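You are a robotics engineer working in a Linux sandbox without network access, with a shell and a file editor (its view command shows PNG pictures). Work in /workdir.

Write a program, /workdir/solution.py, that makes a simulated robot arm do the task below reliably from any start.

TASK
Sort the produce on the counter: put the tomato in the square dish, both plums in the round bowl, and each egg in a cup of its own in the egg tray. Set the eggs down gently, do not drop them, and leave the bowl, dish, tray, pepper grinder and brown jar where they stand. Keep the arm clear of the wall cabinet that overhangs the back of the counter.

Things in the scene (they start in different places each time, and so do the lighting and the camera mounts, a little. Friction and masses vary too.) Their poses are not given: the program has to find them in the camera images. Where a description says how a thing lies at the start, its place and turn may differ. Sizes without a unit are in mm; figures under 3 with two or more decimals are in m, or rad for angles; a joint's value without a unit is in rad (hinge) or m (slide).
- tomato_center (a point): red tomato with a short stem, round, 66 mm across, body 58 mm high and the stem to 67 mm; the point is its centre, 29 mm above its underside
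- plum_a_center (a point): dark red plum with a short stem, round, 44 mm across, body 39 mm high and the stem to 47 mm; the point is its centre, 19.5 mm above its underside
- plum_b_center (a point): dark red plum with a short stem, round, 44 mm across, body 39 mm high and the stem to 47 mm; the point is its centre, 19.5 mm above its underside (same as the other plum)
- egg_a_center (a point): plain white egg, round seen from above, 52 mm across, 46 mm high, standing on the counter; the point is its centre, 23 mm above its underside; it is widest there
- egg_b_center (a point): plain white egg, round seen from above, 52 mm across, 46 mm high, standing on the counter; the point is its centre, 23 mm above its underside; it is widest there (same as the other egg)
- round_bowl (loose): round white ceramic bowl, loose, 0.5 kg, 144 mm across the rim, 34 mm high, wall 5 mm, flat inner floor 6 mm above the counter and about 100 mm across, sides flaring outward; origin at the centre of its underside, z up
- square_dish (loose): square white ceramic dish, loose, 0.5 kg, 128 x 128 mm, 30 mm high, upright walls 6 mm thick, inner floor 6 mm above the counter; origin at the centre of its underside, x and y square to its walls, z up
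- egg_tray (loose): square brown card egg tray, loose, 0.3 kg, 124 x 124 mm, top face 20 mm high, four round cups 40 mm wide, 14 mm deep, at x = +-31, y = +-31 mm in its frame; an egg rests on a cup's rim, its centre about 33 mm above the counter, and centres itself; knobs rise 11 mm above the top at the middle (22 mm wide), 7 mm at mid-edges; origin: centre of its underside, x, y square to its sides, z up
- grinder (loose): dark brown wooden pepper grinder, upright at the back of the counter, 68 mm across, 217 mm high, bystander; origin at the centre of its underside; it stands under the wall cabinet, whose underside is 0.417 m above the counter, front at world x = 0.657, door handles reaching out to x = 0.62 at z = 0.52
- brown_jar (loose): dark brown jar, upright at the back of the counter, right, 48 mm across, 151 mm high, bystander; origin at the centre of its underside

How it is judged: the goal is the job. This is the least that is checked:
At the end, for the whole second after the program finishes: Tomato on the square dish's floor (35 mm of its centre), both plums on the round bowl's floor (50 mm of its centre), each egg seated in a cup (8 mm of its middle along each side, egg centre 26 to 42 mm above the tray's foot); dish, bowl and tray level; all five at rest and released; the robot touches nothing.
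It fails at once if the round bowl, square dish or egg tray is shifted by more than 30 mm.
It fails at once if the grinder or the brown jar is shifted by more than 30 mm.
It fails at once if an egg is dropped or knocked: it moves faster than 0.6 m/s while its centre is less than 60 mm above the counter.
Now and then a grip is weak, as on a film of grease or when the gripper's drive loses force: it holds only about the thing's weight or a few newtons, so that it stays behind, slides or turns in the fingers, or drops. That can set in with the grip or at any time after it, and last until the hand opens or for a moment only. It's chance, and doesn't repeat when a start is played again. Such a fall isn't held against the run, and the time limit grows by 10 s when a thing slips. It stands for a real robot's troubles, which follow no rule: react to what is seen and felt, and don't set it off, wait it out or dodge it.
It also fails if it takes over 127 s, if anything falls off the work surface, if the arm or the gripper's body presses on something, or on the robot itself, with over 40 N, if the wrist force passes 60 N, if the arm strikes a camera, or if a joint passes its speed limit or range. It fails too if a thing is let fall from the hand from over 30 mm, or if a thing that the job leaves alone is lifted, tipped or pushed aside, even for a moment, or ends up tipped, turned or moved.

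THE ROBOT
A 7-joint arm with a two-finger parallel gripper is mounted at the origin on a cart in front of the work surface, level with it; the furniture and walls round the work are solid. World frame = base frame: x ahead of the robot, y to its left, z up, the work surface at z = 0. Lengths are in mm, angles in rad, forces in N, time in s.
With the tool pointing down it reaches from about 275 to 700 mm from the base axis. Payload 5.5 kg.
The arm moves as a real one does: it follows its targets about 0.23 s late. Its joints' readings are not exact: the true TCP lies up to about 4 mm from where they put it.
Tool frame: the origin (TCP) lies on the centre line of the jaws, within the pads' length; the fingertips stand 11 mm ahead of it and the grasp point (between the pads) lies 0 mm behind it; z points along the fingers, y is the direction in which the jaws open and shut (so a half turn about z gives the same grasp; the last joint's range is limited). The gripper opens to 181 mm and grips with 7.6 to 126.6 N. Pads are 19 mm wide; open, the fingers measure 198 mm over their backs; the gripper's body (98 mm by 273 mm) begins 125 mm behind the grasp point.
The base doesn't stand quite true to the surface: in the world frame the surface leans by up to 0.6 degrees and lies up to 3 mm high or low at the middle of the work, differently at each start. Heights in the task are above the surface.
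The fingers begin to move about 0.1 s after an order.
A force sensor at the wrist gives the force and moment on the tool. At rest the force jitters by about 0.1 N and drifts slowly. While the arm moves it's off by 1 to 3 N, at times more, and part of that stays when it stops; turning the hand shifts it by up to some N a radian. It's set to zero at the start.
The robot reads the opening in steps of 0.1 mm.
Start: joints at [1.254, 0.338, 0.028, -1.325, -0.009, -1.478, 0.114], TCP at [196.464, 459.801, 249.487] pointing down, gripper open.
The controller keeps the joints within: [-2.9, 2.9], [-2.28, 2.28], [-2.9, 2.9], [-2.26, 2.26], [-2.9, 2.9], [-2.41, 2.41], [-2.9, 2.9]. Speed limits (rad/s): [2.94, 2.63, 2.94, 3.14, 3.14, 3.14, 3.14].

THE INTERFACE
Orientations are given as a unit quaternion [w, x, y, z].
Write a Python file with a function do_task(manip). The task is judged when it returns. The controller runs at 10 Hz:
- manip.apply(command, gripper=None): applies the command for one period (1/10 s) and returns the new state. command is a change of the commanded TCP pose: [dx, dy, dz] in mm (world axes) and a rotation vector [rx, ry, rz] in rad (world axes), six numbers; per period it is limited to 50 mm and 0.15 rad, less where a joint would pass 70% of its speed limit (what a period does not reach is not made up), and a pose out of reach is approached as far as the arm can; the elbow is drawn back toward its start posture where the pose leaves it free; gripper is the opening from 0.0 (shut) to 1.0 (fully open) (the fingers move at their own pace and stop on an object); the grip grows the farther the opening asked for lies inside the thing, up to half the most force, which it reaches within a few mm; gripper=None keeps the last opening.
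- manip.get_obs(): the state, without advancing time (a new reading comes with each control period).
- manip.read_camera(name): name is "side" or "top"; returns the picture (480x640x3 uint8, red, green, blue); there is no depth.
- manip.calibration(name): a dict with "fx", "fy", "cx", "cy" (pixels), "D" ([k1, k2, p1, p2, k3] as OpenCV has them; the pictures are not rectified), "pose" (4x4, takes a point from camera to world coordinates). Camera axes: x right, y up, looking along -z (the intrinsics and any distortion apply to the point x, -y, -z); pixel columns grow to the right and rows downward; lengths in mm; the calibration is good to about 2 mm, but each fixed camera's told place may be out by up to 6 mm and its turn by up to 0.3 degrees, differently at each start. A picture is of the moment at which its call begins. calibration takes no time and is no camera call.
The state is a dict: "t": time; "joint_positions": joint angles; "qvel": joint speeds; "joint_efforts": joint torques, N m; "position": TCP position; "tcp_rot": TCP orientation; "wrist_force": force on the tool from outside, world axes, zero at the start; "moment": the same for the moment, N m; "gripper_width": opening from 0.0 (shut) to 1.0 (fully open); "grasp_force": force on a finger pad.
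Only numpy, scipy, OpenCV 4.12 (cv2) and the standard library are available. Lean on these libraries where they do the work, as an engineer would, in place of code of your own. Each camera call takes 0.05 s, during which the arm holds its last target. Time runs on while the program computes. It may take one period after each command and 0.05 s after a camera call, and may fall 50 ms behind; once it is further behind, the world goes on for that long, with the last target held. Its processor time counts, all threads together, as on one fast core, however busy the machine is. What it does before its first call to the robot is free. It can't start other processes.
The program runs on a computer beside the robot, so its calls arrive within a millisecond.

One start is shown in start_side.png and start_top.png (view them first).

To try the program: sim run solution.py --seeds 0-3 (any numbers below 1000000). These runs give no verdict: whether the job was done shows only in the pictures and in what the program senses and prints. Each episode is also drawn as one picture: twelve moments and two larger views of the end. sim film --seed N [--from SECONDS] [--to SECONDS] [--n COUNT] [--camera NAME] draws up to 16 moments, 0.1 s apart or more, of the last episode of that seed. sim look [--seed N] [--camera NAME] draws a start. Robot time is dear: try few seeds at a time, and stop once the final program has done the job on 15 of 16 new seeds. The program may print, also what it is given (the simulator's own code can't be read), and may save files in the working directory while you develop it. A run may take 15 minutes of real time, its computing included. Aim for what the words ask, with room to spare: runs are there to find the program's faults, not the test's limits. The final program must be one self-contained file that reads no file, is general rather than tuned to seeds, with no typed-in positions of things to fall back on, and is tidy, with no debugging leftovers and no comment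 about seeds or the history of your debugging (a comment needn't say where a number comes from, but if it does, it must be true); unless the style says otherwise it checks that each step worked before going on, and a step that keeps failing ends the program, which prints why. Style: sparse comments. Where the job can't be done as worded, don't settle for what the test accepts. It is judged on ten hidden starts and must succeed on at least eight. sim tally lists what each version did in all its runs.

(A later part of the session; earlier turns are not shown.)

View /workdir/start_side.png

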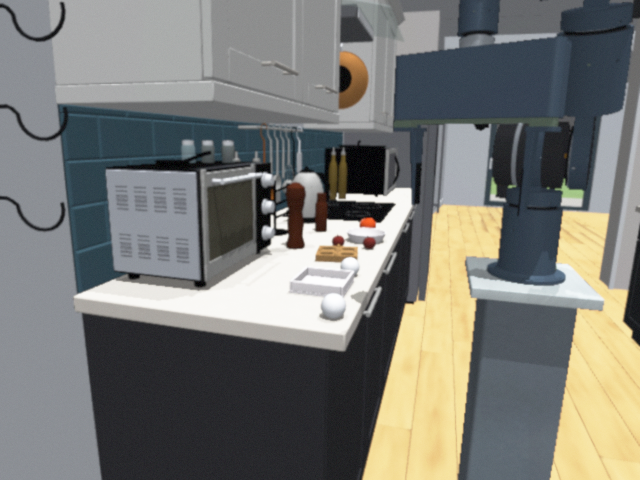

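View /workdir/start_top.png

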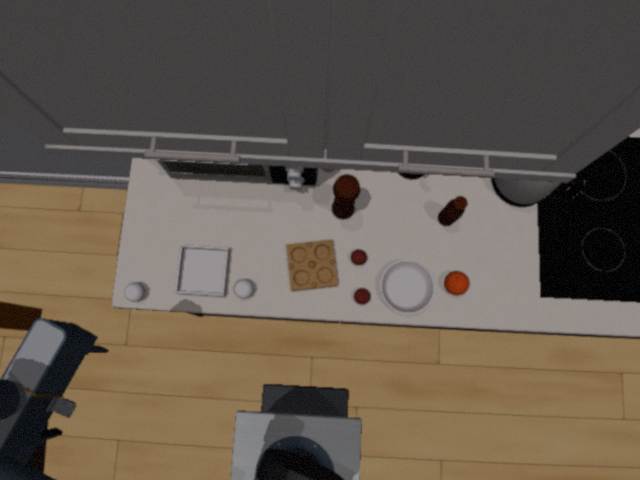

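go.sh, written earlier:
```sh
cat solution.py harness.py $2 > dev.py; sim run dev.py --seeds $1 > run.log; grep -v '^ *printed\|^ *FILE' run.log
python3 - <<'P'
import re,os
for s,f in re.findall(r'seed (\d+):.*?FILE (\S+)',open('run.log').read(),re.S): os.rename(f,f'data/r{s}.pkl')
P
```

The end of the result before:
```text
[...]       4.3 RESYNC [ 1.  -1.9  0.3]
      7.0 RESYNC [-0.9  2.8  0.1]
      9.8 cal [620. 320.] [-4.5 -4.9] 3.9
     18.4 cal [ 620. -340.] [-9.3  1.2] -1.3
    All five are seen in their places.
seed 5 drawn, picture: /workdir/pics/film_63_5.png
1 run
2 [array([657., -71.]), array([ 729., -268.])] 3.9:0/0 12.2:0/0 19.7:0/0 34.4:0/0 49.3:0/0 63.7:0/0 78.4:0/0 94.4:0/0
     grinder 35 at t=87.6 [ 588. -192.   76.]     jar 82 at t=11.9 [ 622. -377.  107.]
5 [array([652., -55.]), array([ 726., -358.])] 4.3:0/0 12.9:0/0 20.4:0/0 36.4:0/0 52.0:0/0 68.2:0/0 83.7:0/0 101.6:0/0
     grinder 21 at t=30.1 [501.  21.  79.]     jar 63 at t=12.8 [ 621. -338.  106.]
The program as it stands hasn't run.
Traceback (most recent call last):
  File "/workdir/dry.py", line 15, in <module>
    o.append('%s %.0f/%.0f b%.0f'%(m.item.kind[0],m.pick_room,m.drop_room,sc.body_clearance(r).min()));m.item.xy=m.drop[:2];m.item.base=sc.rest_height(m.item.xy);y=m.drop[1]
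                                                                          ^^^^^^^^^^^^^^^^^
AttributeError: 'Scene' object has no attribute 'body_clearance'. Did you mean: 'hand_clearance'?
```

```bash
cd /workdir; cat > stress.py <<'E'
from common import load
from solution import *
import copy
class M:
    def __init__(s,d):s.d=d;s.i=0
    def calibration(s,n):return s.d['top_cal']
    def get_obs(s):return s.d['obs']
    def read_camera(s,n):s.i+=1;return s.d['top'][s.i%4]
cal=Job.calibrate;Job.calibrate=lambda s:None
rng=np.random.default_rng(0);res=[]
class V:
    def fingertip_shift(s,*a):return np.zeros(2)
for s in range(24):
  j0=Job(M(load(s)));j0.survey();j0.find_produce(j0.view())
  for k in range(6):
    j=Job(j0.manip);j.scene=sc=copy.deepcopy(j0.scene);a=j.arm;lo=[];j.view=V
    sc.tall[0].xy=rng.uniform([645,-180],[675,-40]);sc.tall[1].xy=rng.uniform([650,-400],[690,-250])
    def follow(r,v,stop=None):
        if len(r)==2:r=np.linspace(r[0],r[1],10)
        lo.append(sc.hand_clearance(r).min());a.pose=r[-1];return True
    a.follow=follow;a.settle=lambda t=0:None;a.touch_down=lambda h,l:(a.move_z(h-12,1),h-12)[1]
    out=lambda:j.travel(LOOKOUTS[norm(LOOKOUTS[:,:2]-a.pose[:2]).argmin()])
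    try:
        cal(j);c=min(lo);out()
        while u:=[i for i in sc.produce if not sc.is_sorted(i)]:
            m=min(map(sc.transfer,u),key=lambda m:m.cost+.03*abs(m.pick[1]-a.pose[1]))
            if np.isinf(m.cost):raise Failure('inf')
            r=sc.carry_route(m);j.travel(with_z(m.pick,105));a.move_z(m.pick[2],1);follow(r,1);a.move_z(m.drop[2],1);a.move_z(105,1);out()
            m.item.xy=m.drop[:2];m.item.base=sc.rest_height(m.item.xy)
        res.append((c,min(lo)))
    except Failure as f: print(s,k,f,sc.tall[0].xy.round(),sc.tall[1].xy.round(),a.pose.round(1))
print(len(res),np.percentile(res,[0,5,50],axis=0).round())
E
python3 stress.py
```

```text
144 [[28. 23.]
 [30. 25.]
 [35. 31.]]
```

```bash
cd /workdir; sim run solution.py --seeds 300-307 > final.log; sim tally | tail -1; sim run solution.py --seeds 308-315 >> final.log; grep -v 'printed\|drawn' final.log | sed 's/peaks (.*limit)//'; python3 - <<'E'
import re,cv2,numpy as np
F=re.findall(r'picture: (\S+)',open('final.log').read())
T=[cv2.resize(cv2.imread(f)[810:1010,90:560],None,fx=1.4,fy=1.4,interpolation=cv2.INTER_CUBIC) for f in F];T+=[T[0]*0]*(-len(T)%3)
cv2.imwrite('m.png',np.vstack([np.hstack(T[i:i+3]) for i in range(0,len(T),3)]))
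E
sim tally | tail -2
```

View /workdir/m.png

```text
version 13, solution.py as it stands: 8 runs, on seeds 300-307; peak wrist force 60 N, highest fall 0 mm, largest shift of a thing to be left alone 0 mm
seed 300: stopped at 78.27 s: the force at the wrist passed 60 N (78.27 s, 1.41 s of it while the program computed)
  : {'wrist_N': 60.12, 'joint_speed': 0.45}
seed 301: ran (86.16 s, 1.66 s of it while the program computed)
  : {'wrist_N': 17.47, 'joint_speed': 0.4}
    Stopped: the tomato cannot be moved without hitting something.
seed 302: ran (93.3 s, 1.55 s of it while the program computed)
  : {'wrist_N': 19.51, 'joint_speed': 0.52}
    All five are seen in their places.
seed 303: ran (94.97 s, 1.52 s of it while the program computed)
  : {'wrist_N': 21.26, 'joint_speed': 0.46}
    All five are seen in their places.
seed 304: ran (96.19 s, 1.54 s of it while the program computed)
  : {'wrist_N': 18.0, 'joint_speed': 0.43}
    All five are seen in their places.
seed 305: ran (99.07 s, 1.62 s of it while the program computed)
  : {'wrist_N': 14.55, 'joint_speed': 0.45}
    tomato: the grip does not feel firm
    All five are seen in their places.
seed 306: ran (99.21 s, 1.56 s of it while the program computed)
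  : {'wrist_N': 21.9, 'joint_speed': 0.48}
    All five are seen in their places.
seed 307: ran (100.82 s, 1.67 s of it while the program computed)
  : {'wrist_N': 15.85, 'joint_speed': 0.45}
    All five are seen in their places.
8 run
seed 308: ran (96.57 s, 1.62 s of it while the program computed)
  : {'wrist_N': 15.31, 'joint_speed': 0.5}
    All five are seen in their places.
seed 309: ran (100.79 s, 1.54 s of it while the program computed)
  : {'wrist_N': 16.18, 'joint_speed': 0.45}
    All five are seen in their places.
seed 310: ran (98.7 s, 1.65 s of it while the program computed)
  : {'wrist_N': 20.49, 'joint_speed': 0.45}
    All five are seen in their places.
seed 311: ran (99.98 s, 1.63 s of it while the program computed)
  : {'wrist_N': 17.65, 'joint_speed': 0.45}
    All five are seen in their places.
seed 312: ran (97.67 s, 1.52 s of it while the program computed)
  : {'wrist_N': 19.81, 'joint_speed': 0.49}
    All five are seen in their places.
seed 313: ran (99.07 s, 1.52 s of it while the program computed)
  : {'wrist_N': 20.07, 'joint_speed': 0.5}
    All five are seen in their places.
seed 314: ran (100.14 s, 1.49 s of it while the program computed)
  : {'wrist_N': 16.74, 'joint_speed': 0.5}
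    All five are seen in their places.
seed 315: ran (100.67 s, 1.62 s of it while the program computed)
  : {'wrist_N': 18.97, 'joint_speed': 0.49}
    All five are seen in their places.
8 run
version 12, dev.py: 2 runs, on seeds 2,5; peak wrist force 19 N, highest fall 0 mm, largest shift of a thing to be left alone 1 mm
version 13, solution.py as it stands: 16 runs, on seeds 300-315; peak wrist force 60 N, highest fall 1 mm, largest shift of a thing to be left alone 0 mm
```

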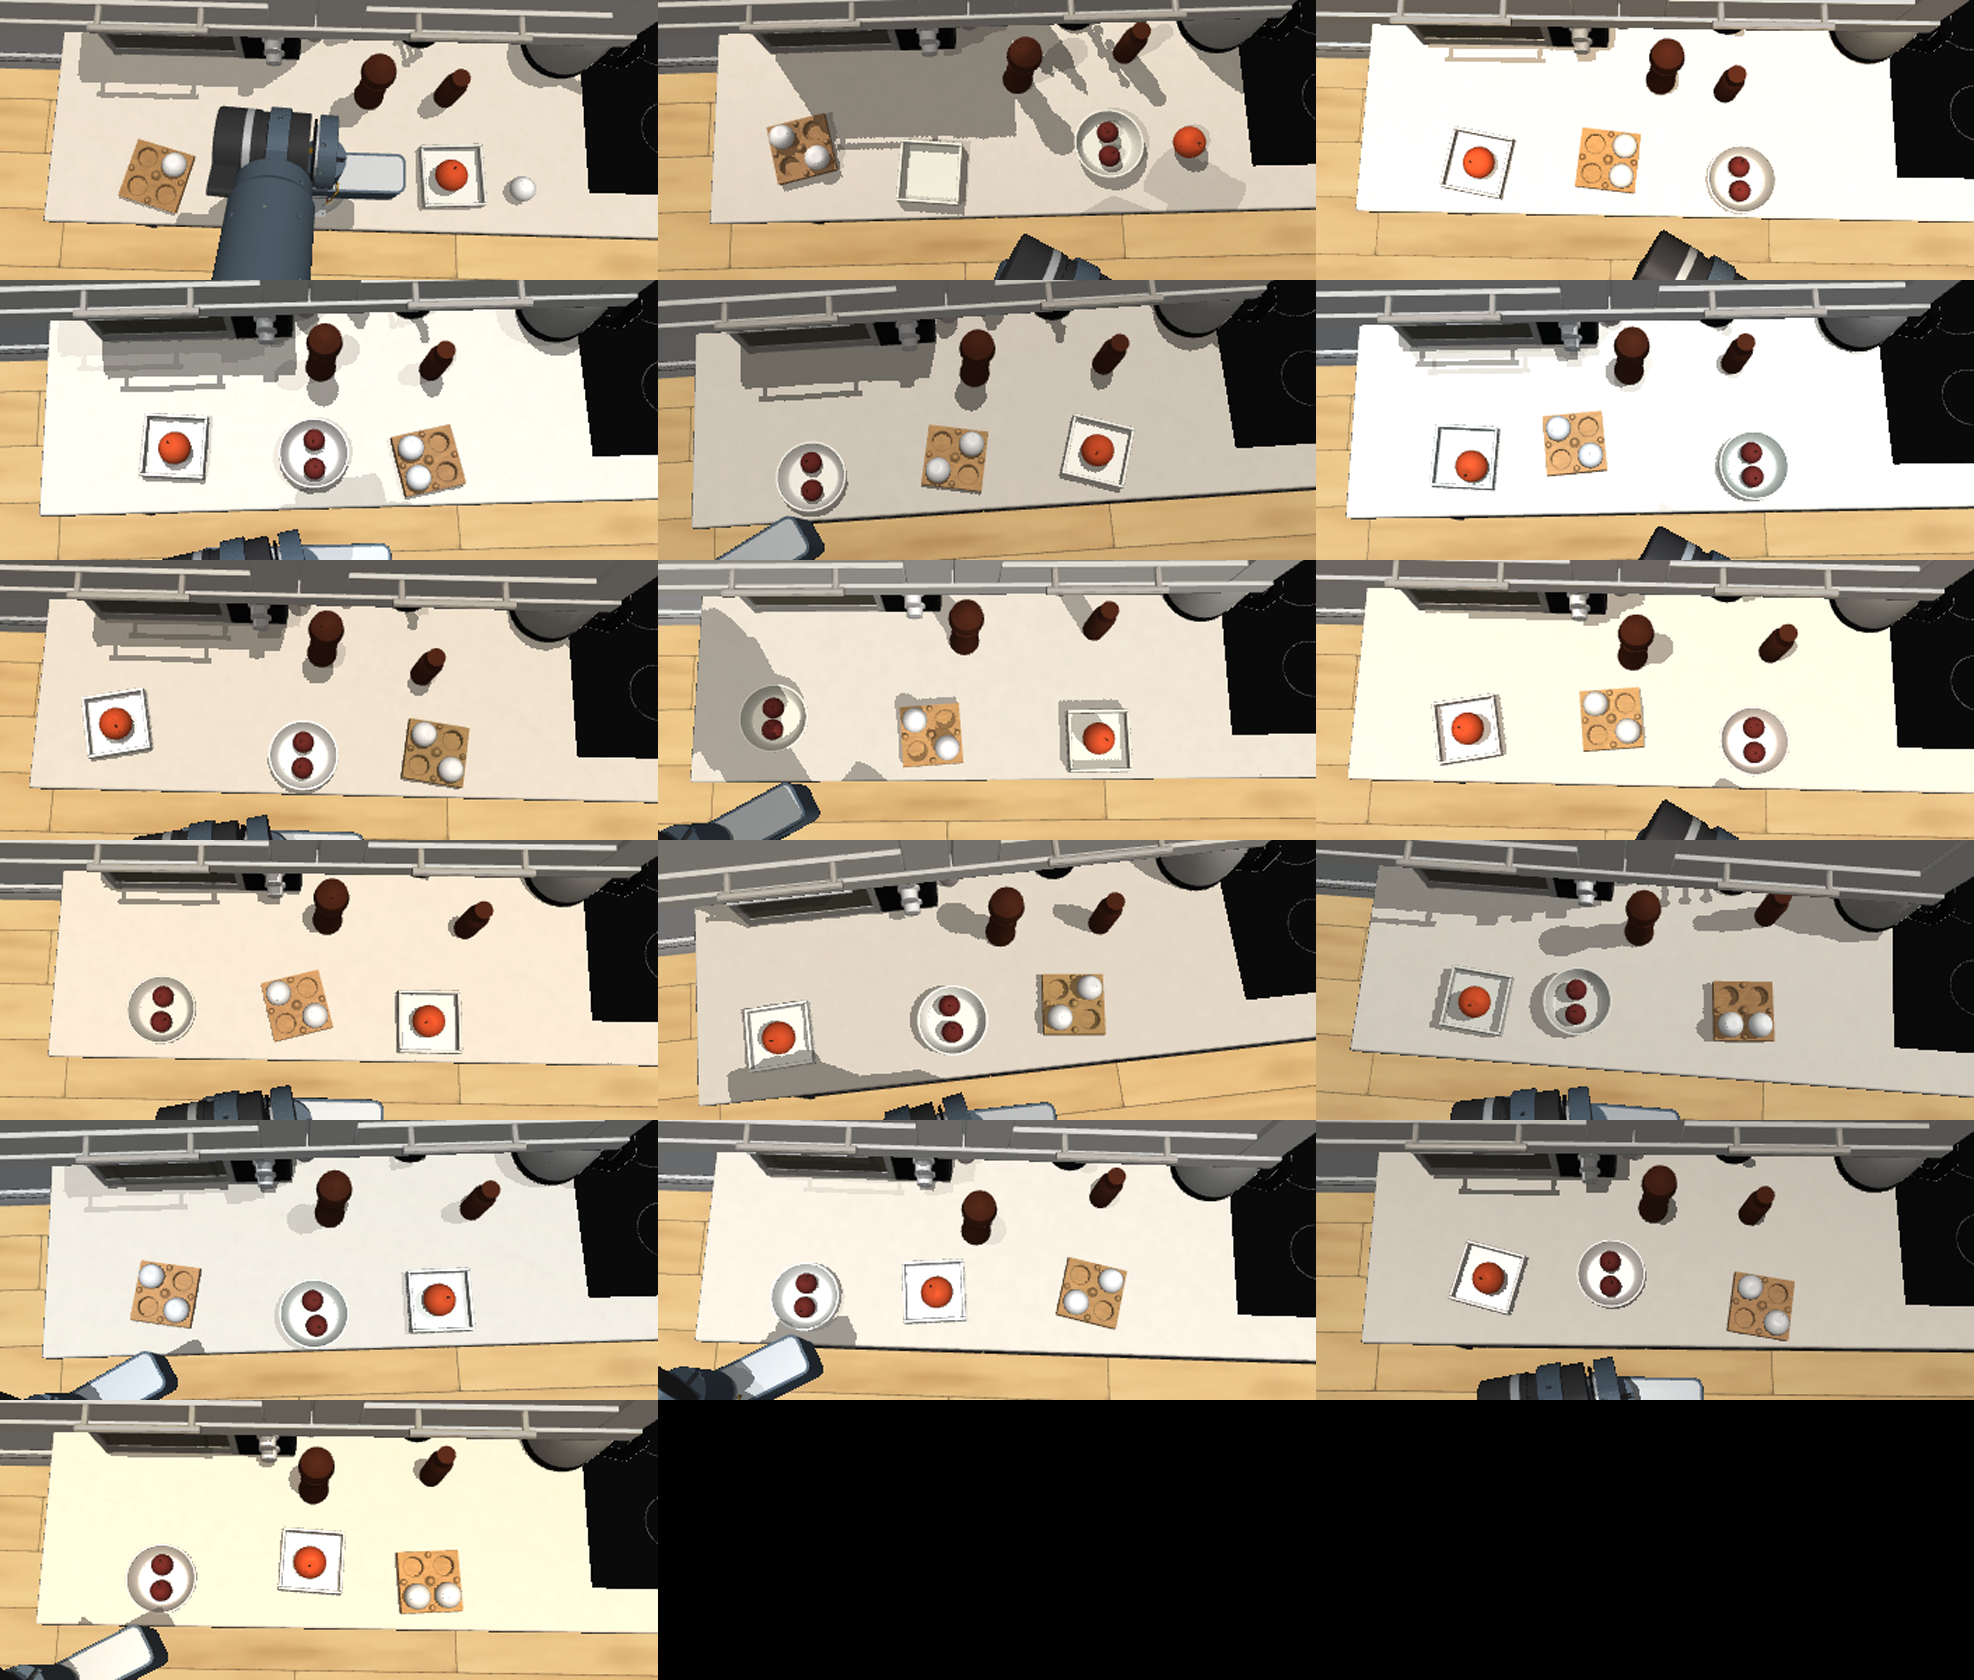

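```bash
cd /workdir; sim film --seed 300 --from 70.8 --to 78.3 --n 12 --camera side; cp $(ls -t pics/part_* | head -1) f300.png; sim film --seed 300 --from 77.4 --to 78.3 --n 4 --camera side;  cp $(ls -t pics/part_* | head -1) f300b.png
sim run grab.py --seeds 300-347 > g.log; python3 - <<'E'
import re,os
for s,f in re.findall(r'seed (\d+):.*?FILE (\S+)',open('g.log').read(),re.S): os.rename(f,f'data/s{s}.pkl')
E
cat > ov.py <<'E'
from common import load
from solution import *
import sys
class M:
    def __init__(s,d):s.d=d;s.i=0
    def calibration(s,n):return s.d['top_cal']
    def get_obs(s):return s.d['obs']
    def read_camera(s,n):s.i+=1;return s.d['top'][s.i%4]
Job.calibrate=lambda s:None
T=[]
for s in sys.argv[2:]:
    j=Job(M(load(s)));v=j.view();a=np.clip(v.image*200,0,255).astype('u1')
    px=lambda p:np.round((p-PLAN_ORIGIN)/CELL)[...,::-1].astype(int)
    try:
        j.survey();j.find_produce(v)
        for t in j.scene.others():
            P=square_outline(62,t.yaw)[0][::3]+t.xy if t.kind in('tray','dish') else t.xy+RADIUS.get(t.kind,70)*directions(14)
            for p in px(P):cv2.circle(a,tuple(p),1,(0,200,0) if t.kind!='jar' else (0,100,255),-1)
        if j.missing():print(s,j.missing())
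    except Failure as f:print(s,f)
    a=a[::-1,::-1][:,:560].copy();cv2.putText(a,s,(2,60),0,.5,(255,0,0),2);T.append(a)
T+=[T[0]*0]*(-len(T)%3)
cv2.imwrite(sys.argv[1],np.vstack([np.hstack(T[i:i+3]) for i in range(0,len(T),3)])[...,::-1])
E
python3 ov.py m0.png $(seq 300 323); python3 ov.py m1.png $(seq 324 347)
```

View /workdir/f300b.png

View /workdir/m0.png

View /workdir/m1.png

```text
picture: /workdir/pics/part_2_300.png
picture: /workdir/pics/part_3_300.png
```

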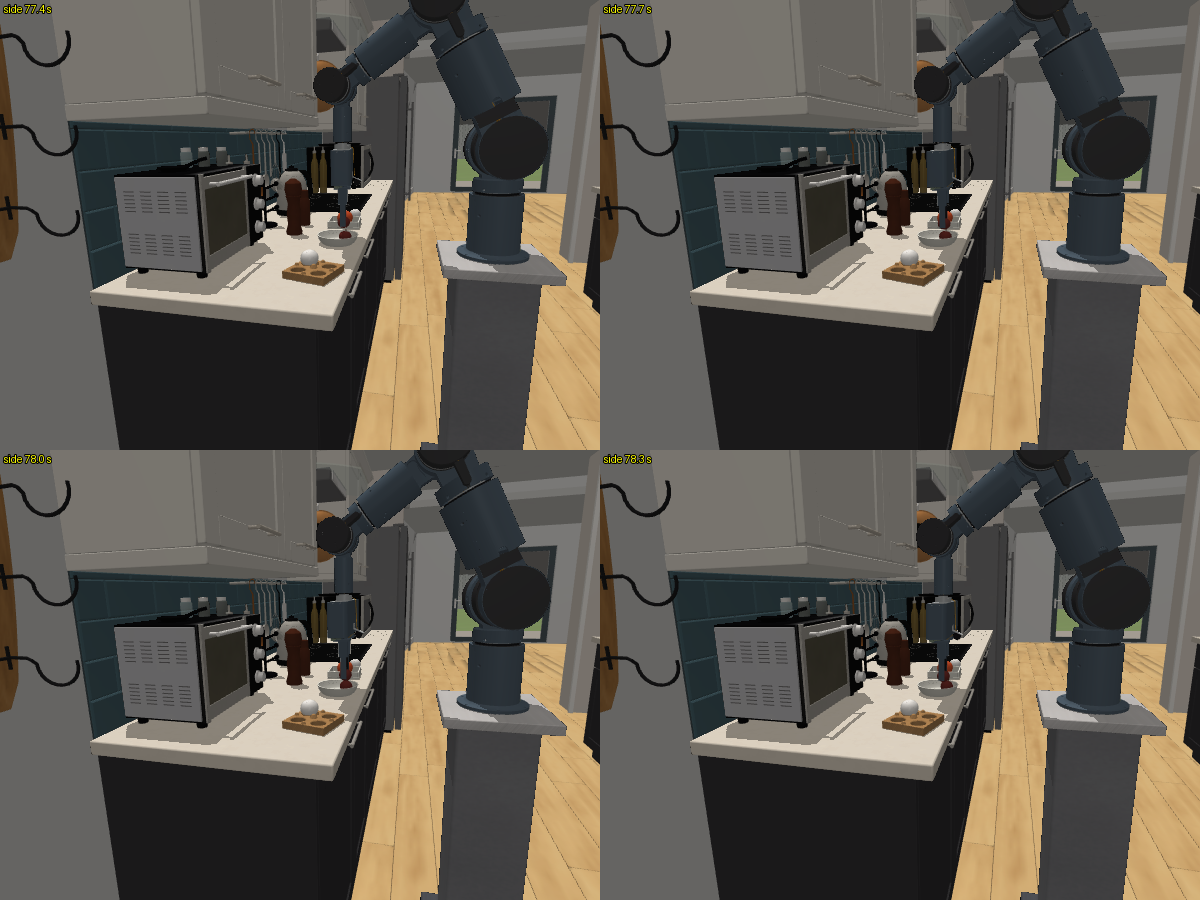

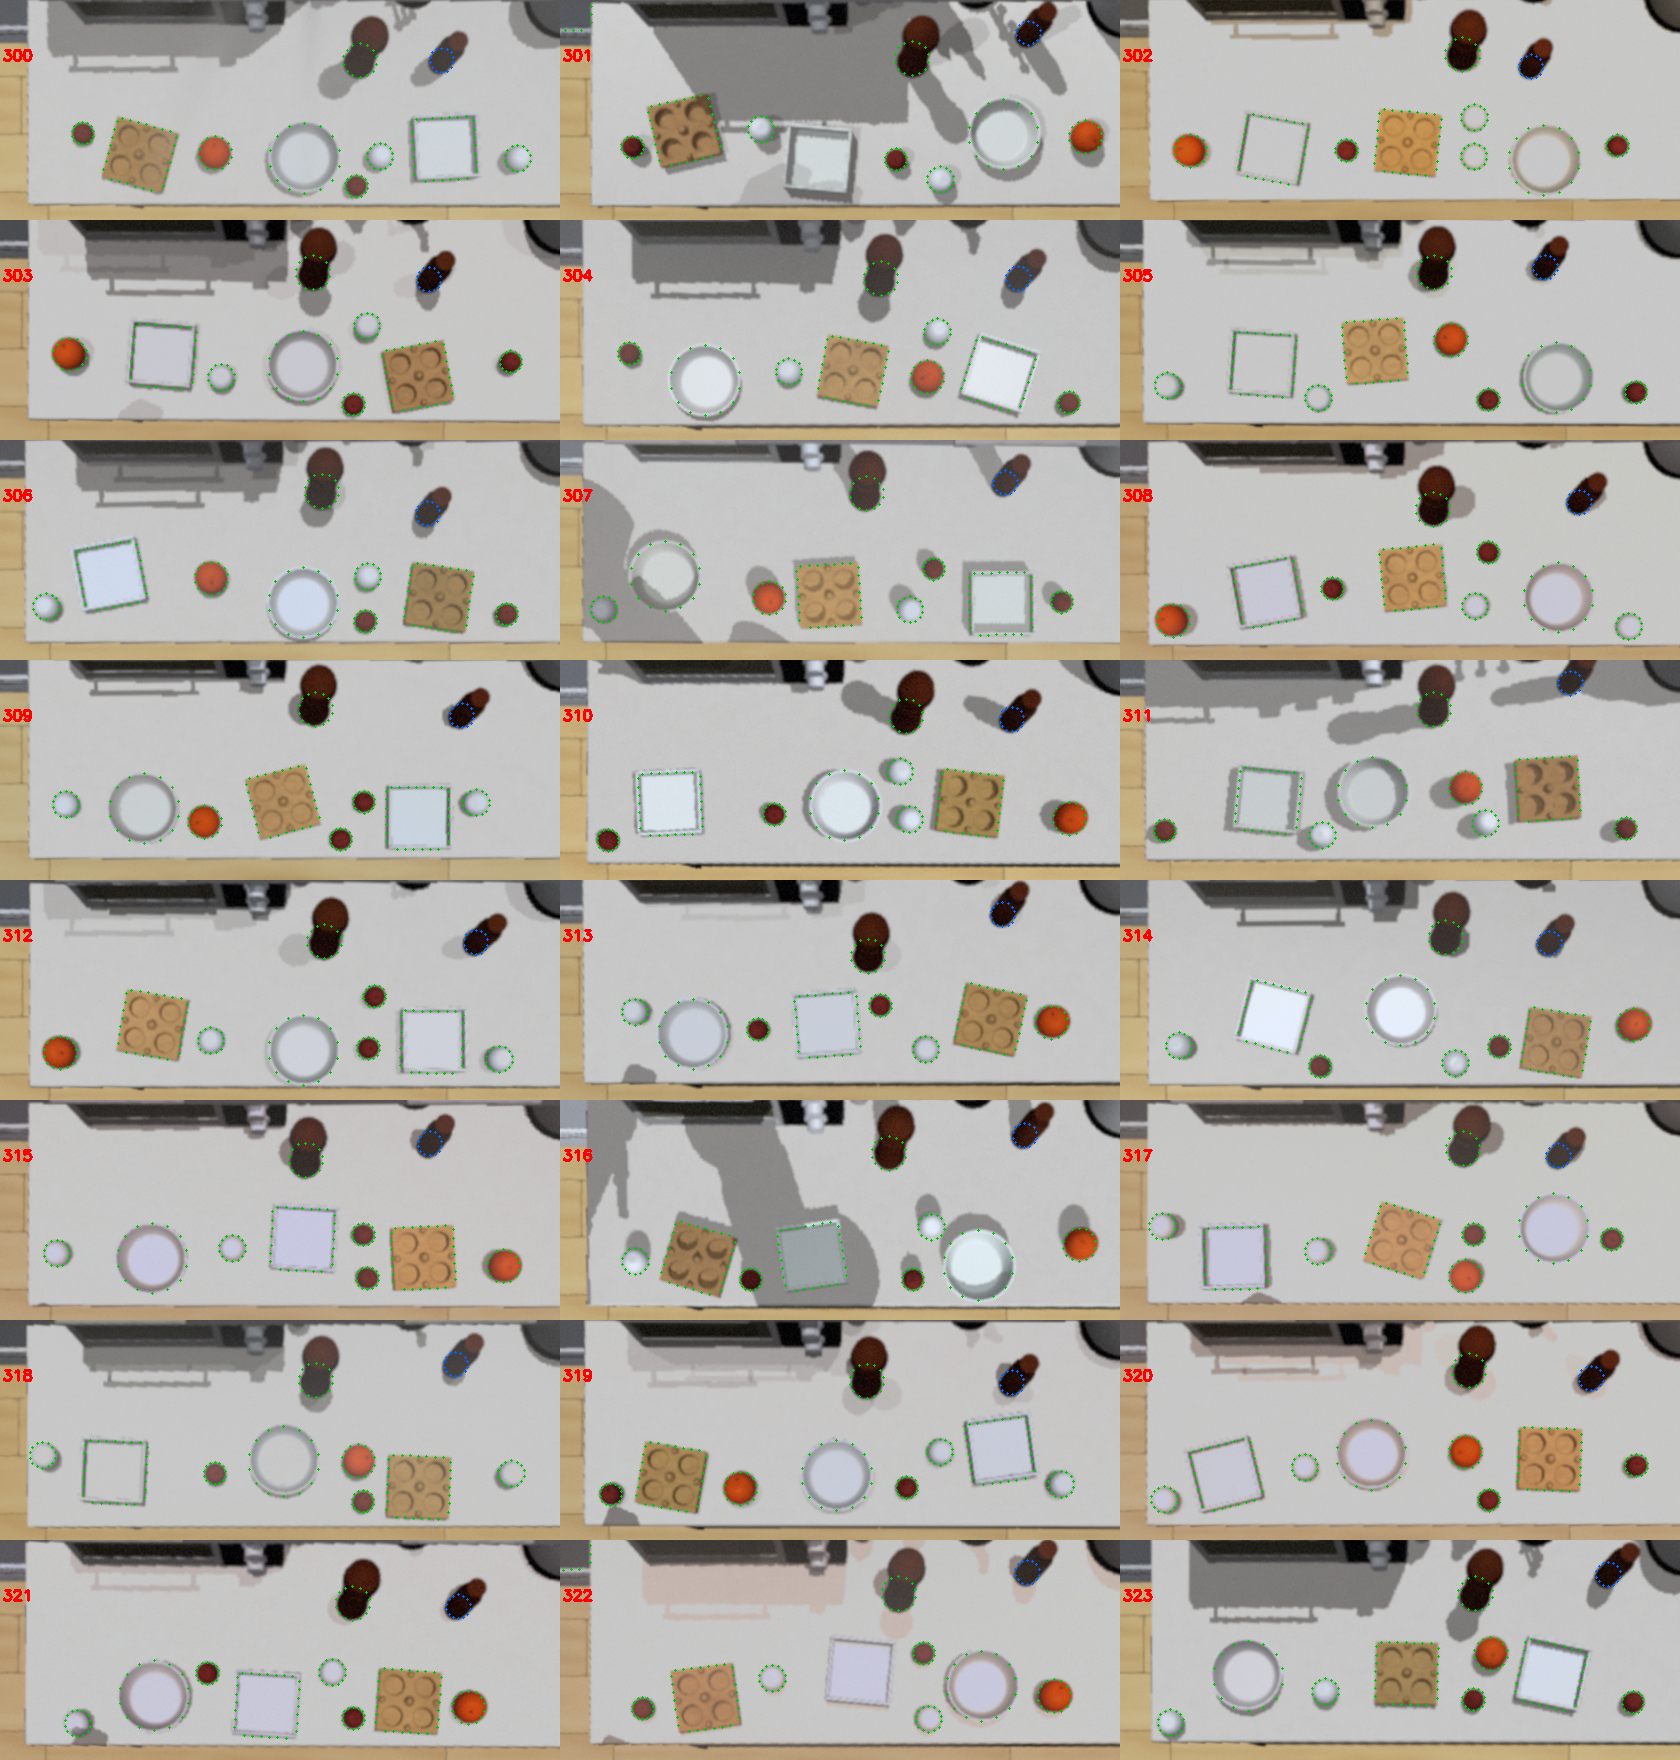

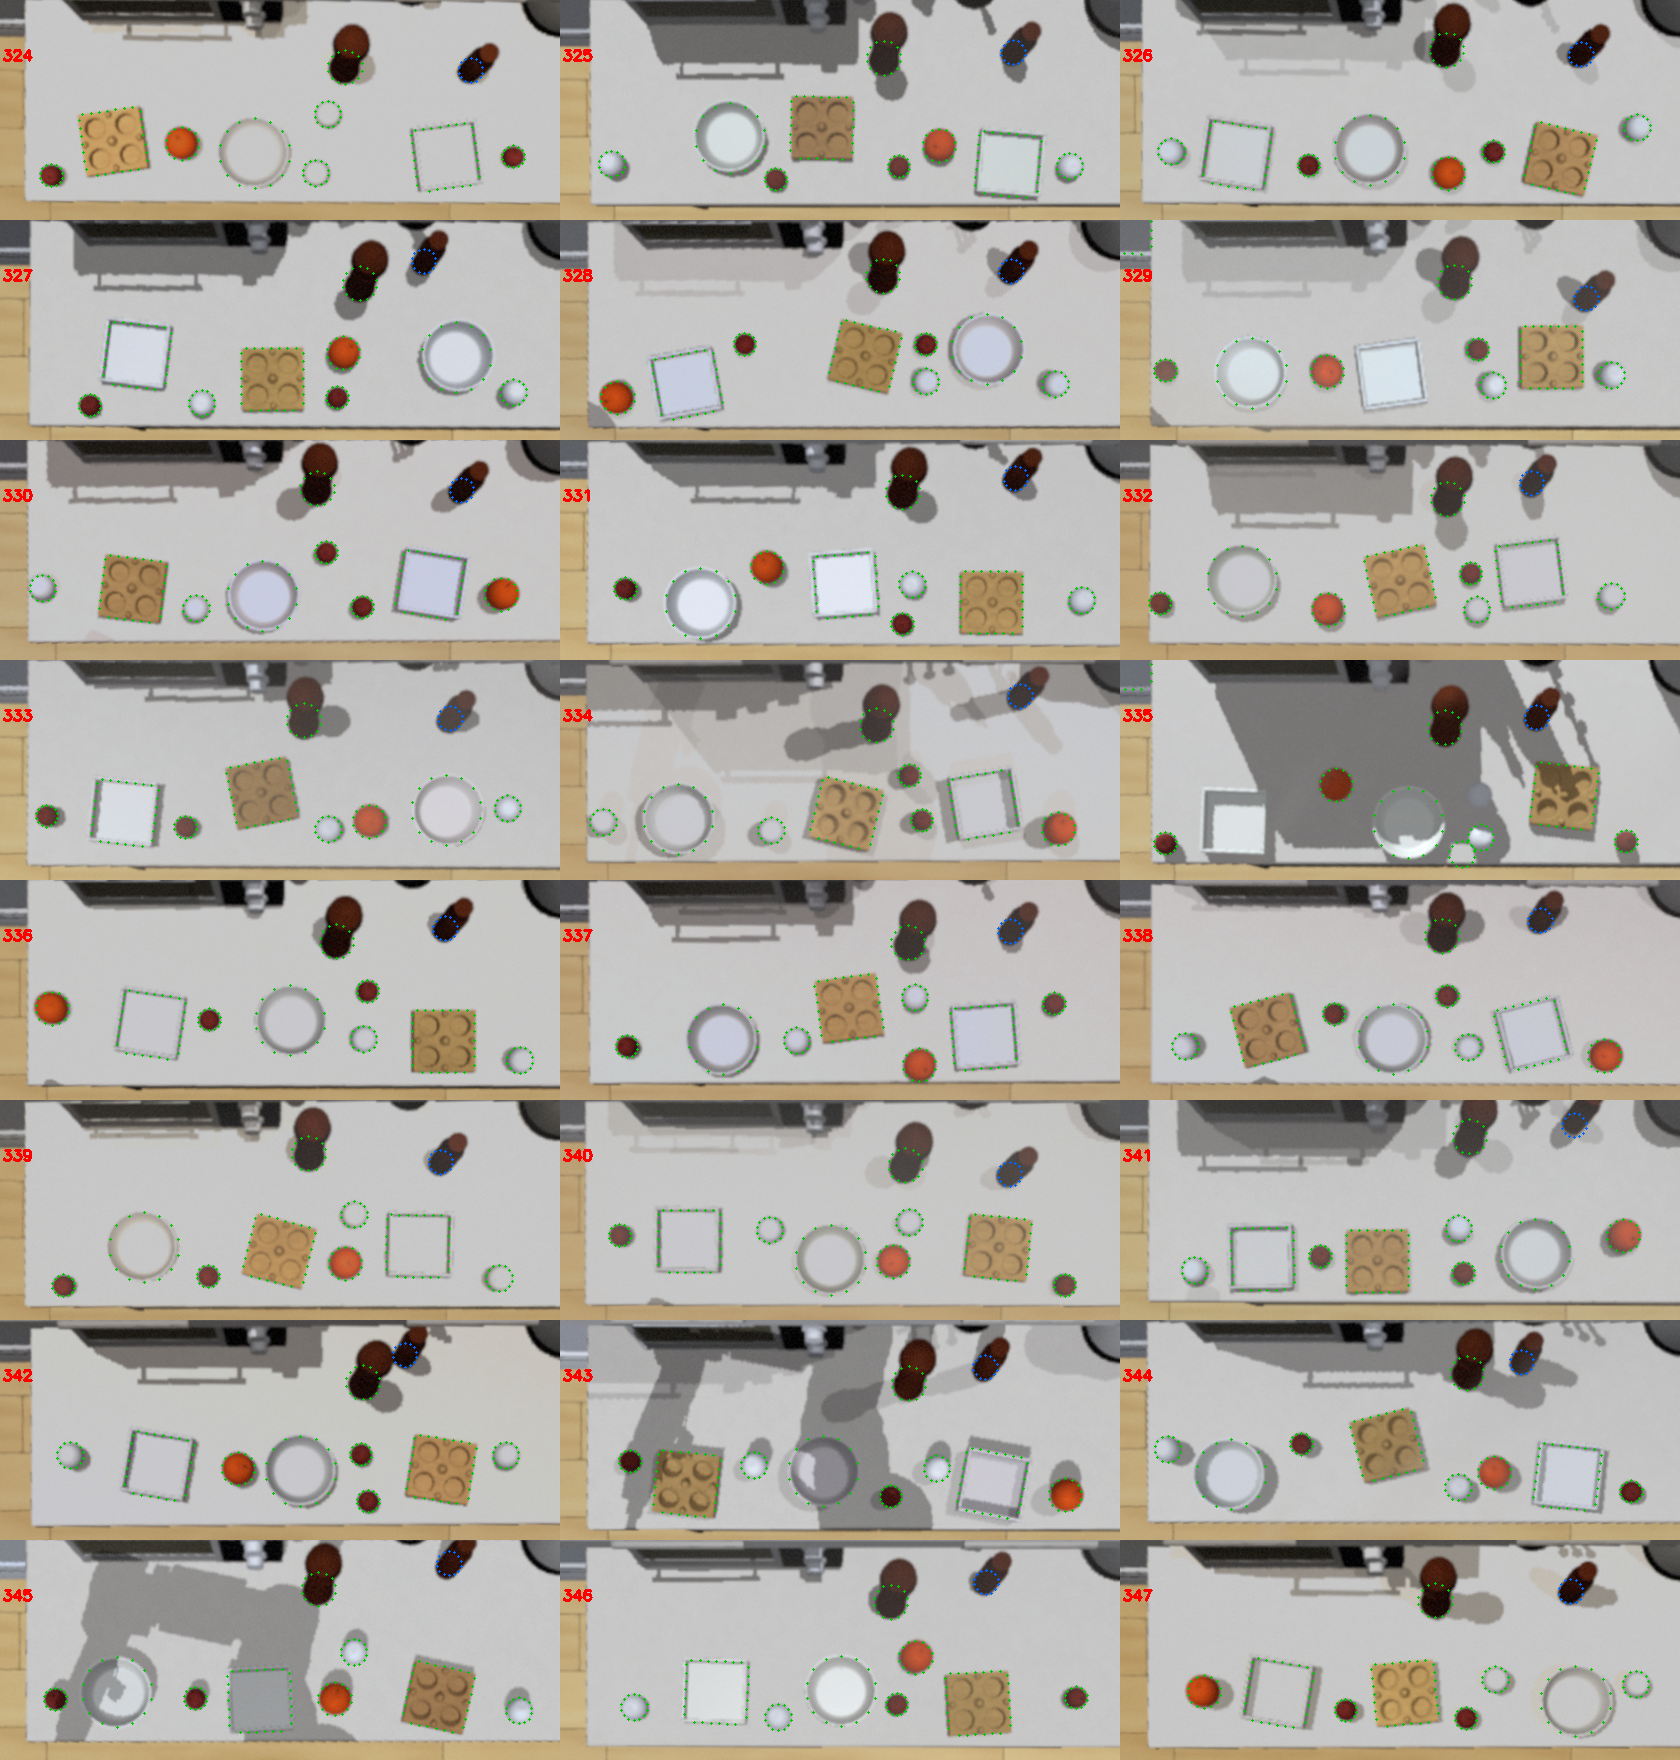

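```bash
cd /workdir; bash go.sh 300; python3 - <<'E'
import pickle
from solution import *
from common import load
d=pickle.load(open('data/r300.pkl','rb'));cam=Camera(d['cal']);V=[View(cam,[d['views'][k][1]]) for k in (-2,-1)]
for s in (335,307,333): d=load(s);V.append(View(Camera(d['top_cal']),d['top'][:3]))
f=lambda v:cv2.applyColorMap(np.clip(v*255,0,255).astype('u1'),cv2.COLORMAP_TURBO)
cv2.imwrite('m.png',np.vstack([np.hstack([np.clip(v.image*200,0,255).astype('u1')[...,::-1],f(v.redness*4)//np.where(v.red,1,2).astype('u1')[...,None],f(v.warmth*6+.5)]) for v in V]))
E
```

View /workdir/m.png

```text
seed 300: stopped at 77.31 s: the force at the wrist passed 60 N (77.31 s, 1.41 s of it while the program computed)
  peaks (forces smoothed over 0.04 s; joint_speed as a share of its limit): {'wrist_N': 60.67, 'joint_speed': 0.45}
      4.3 RESYNC [ 0.9 -2.1  0.2]
      6.9 RESYNC [-0.8  2.9  0.2]
     10.0 cal [620. 320.] [-4.8 -4.2] 2.3
     18.4 cal [ 620. -430.] [-8.9 -1.1] 1.8
     25.6 RESYNC [-0.3 -0.7 -0.2]
     20.5 tomato [497.3 133.3  27.   -0.7   0.1] -> [ 509.  -327.8   33.    -0.7    0.1] room 39 20 c 3 w 63.1 F 36 touch 4.0 err [ 1.9 -0.7] 
     36.3 egg [ 493.3 -198.8   26.    -0.1    0.2] -> [515.1 244.5  37.7  -0.1   0.3] room 30 10 c 19 w 48.7 F 29 touch 1.5 err [0.5 1.6] 
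     51.6 plum [535.5 397.2  19.5   0.    0. ] -> [463.  -48.2  25.5   0.    0. ] room 28 8 c 19 w 40.9 F 32 touch -2.6 err [ -28.9 -103.9] ['plum']
seed 300 drawn, picture: /workdir/pics/film_128_300.png
1 run
Traceback (most recent call last):
  File "<stdin>", line 4, in <module>
FileNotFoundError: [Errno 2] No such file or directory: 'data/r300.pkl'
```

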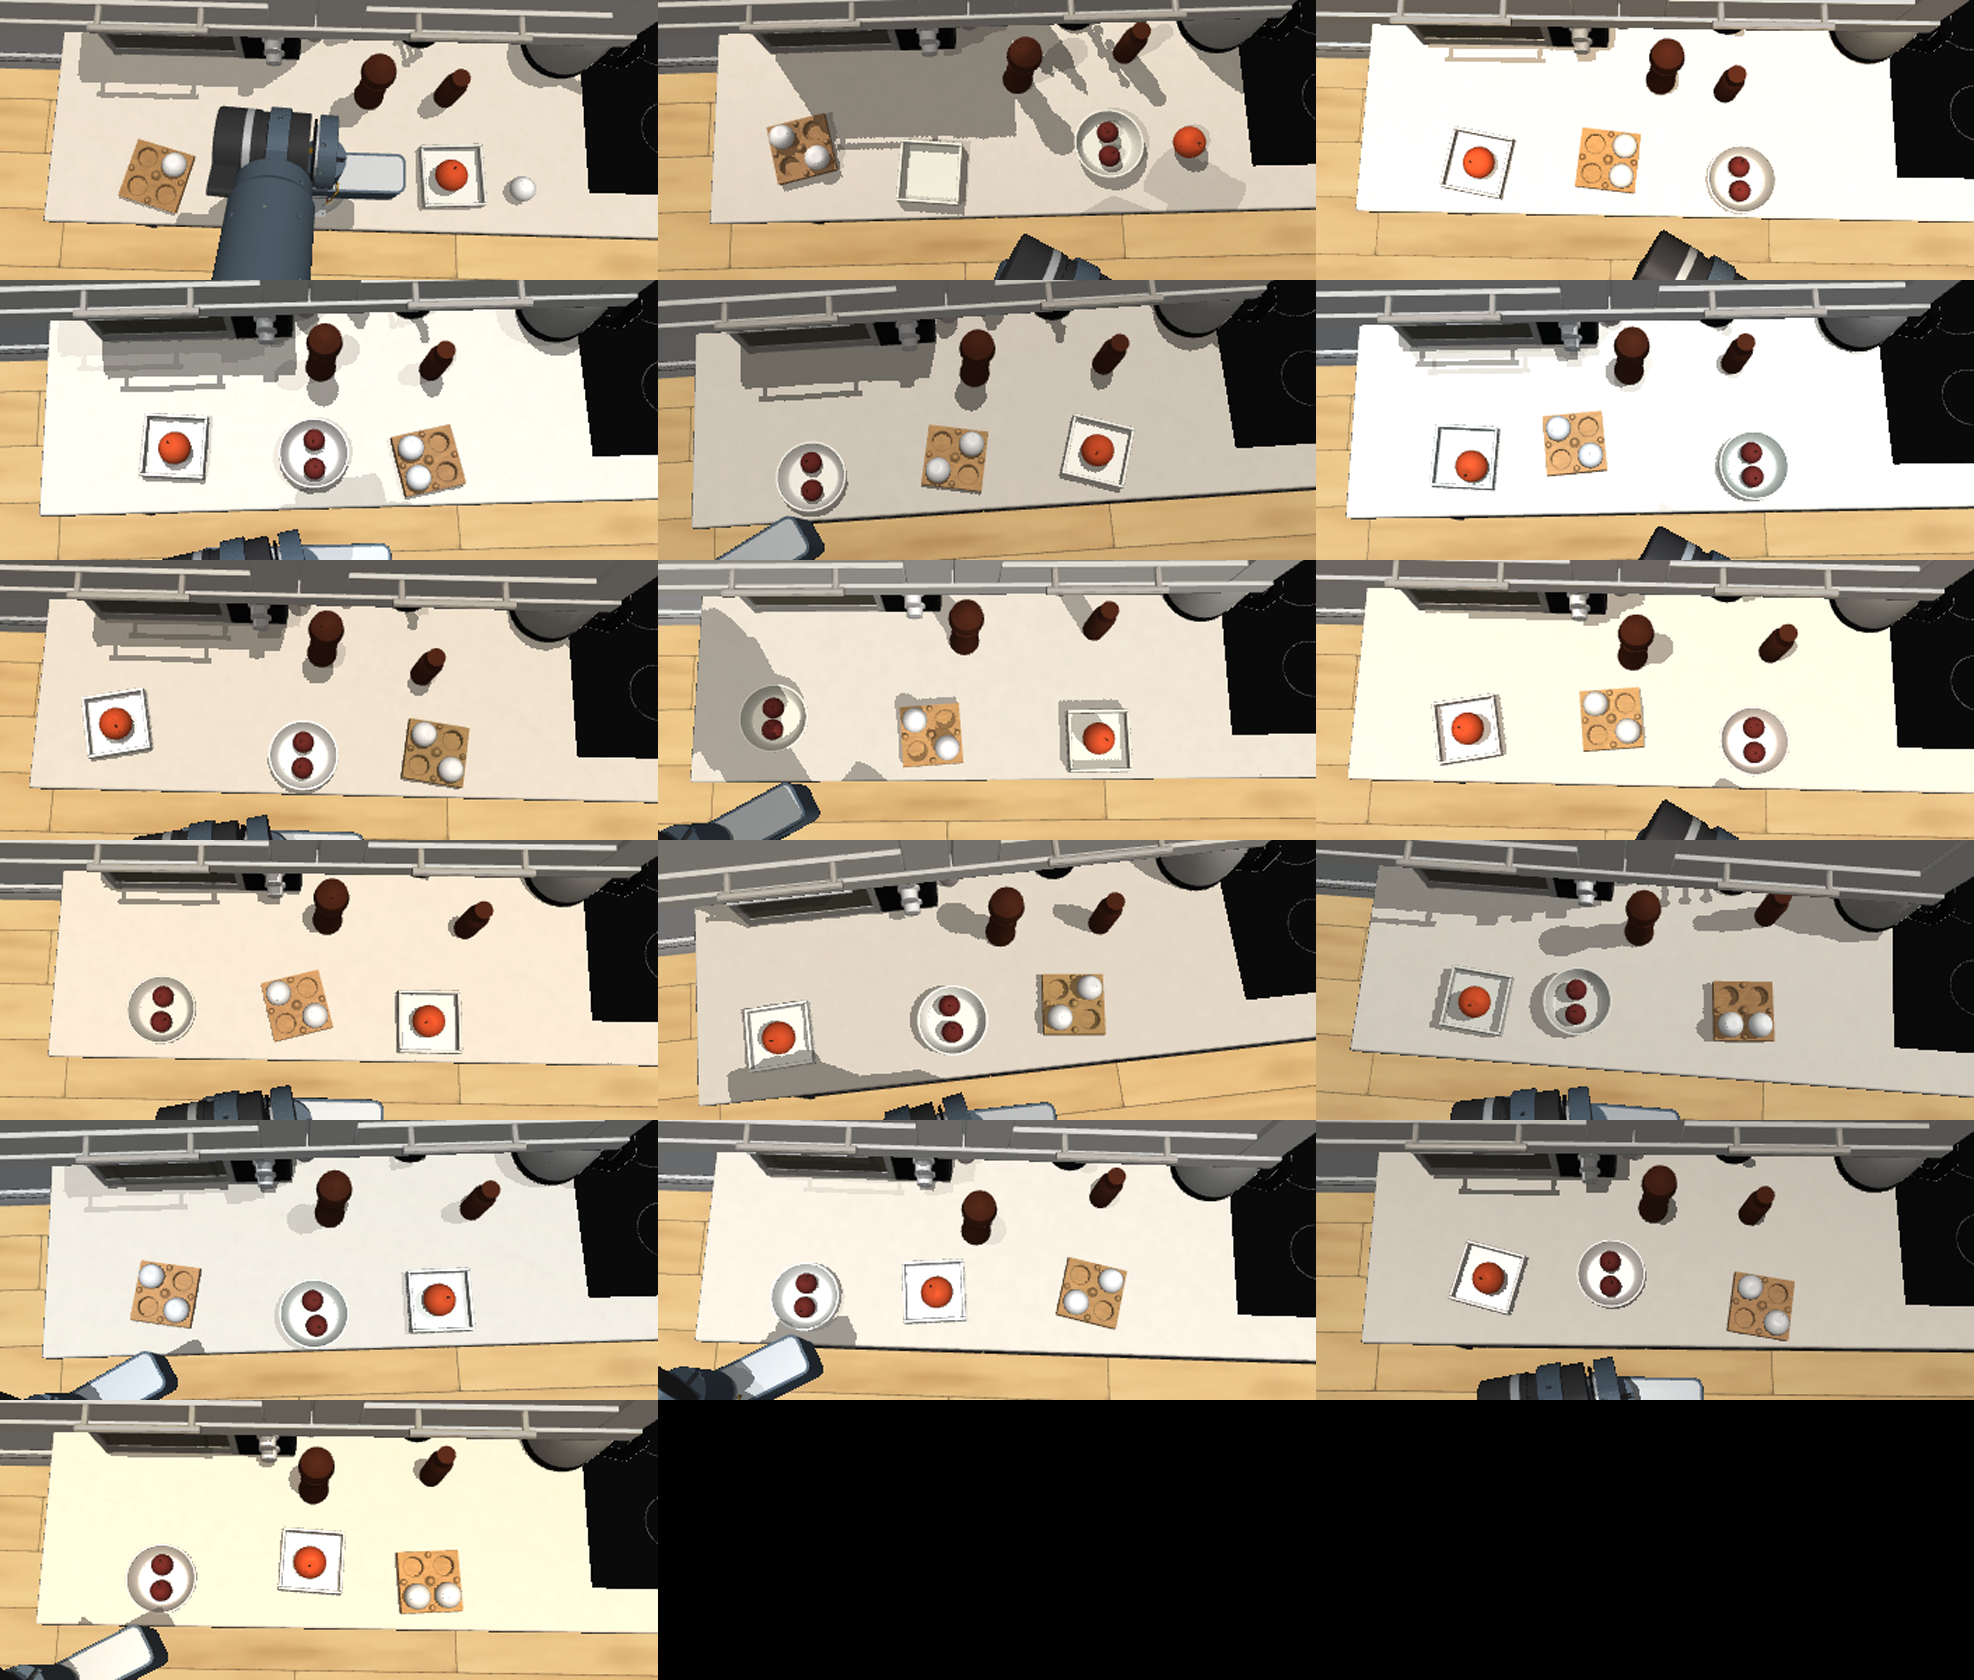

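```bash
cd /workdir; python3 - <<'E'
import pickle
from solution import *
from common import load
V=[]
for s in (300,335,307,333,334): d=load(s);V.append(View(Camera(d['top_cal']),d['top'][:3]))
f=lambda v:cv2.applyColorMap(np.clip(v*255,0,255).astype('u1'),cv2.COLORMAP_TURBO)
cv2.imwrite('m.png',np.vstack([np.hstack([np.clip(v.image*200,0,255).astype('u1')[...,::-1],f(v.redness*4)//np.where(v.red,1,2).astype('u1')[...,None],f(v.warmth*6+.5)]) for v in V]))
R=[]
for s in [*range(24),*range(300,348)]:
    d=load(s);v=View(Camera(d['top_cal']),d['top'][:3]);D=cv2.distanceTransform(ndimage.binary_fill_holes(v.red).astype('u1'),cv2.DIST_L2,5)*2
    for p in v.red_fruit(PLAN[...,0]<620): m=norm(PLAN-p.xy)<14;R.append((round(float(np.median(v.redness[m])),3),p.kind,round(float(D[m].max()),1),s))
print(sorted(R)[:12]);print([(k,min(r[2] for r in R if r[1]==k),max(r[2] for r in R if r[1]==k)) for k in('plum','tomato')])
E
```

View /workdir/m.png

```text
[(0.13, 'plum', 16.8, 329), (0.167, 'plum', 17.6, 335), (0.171, 'plum', 17.6, 333), (0.173, 'plum', 17.6, 341), (0.179, 'plum', 17.6, 341), (0.187, 'plum', 18.4, 304), (0.188, 'plum', 17.6, 318), (0.188, 'plum', 17.6, 340), (0.189, 'plum', 17.2, 334), (0.19, 'plum', 18.4, 329), (0.191, 'plum', 18.8, 340), (0.192, 'plum', 18.0, 21)]
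[('plum', 16.8, 20.0), ('tomato', 30.8, 32.8)]
```

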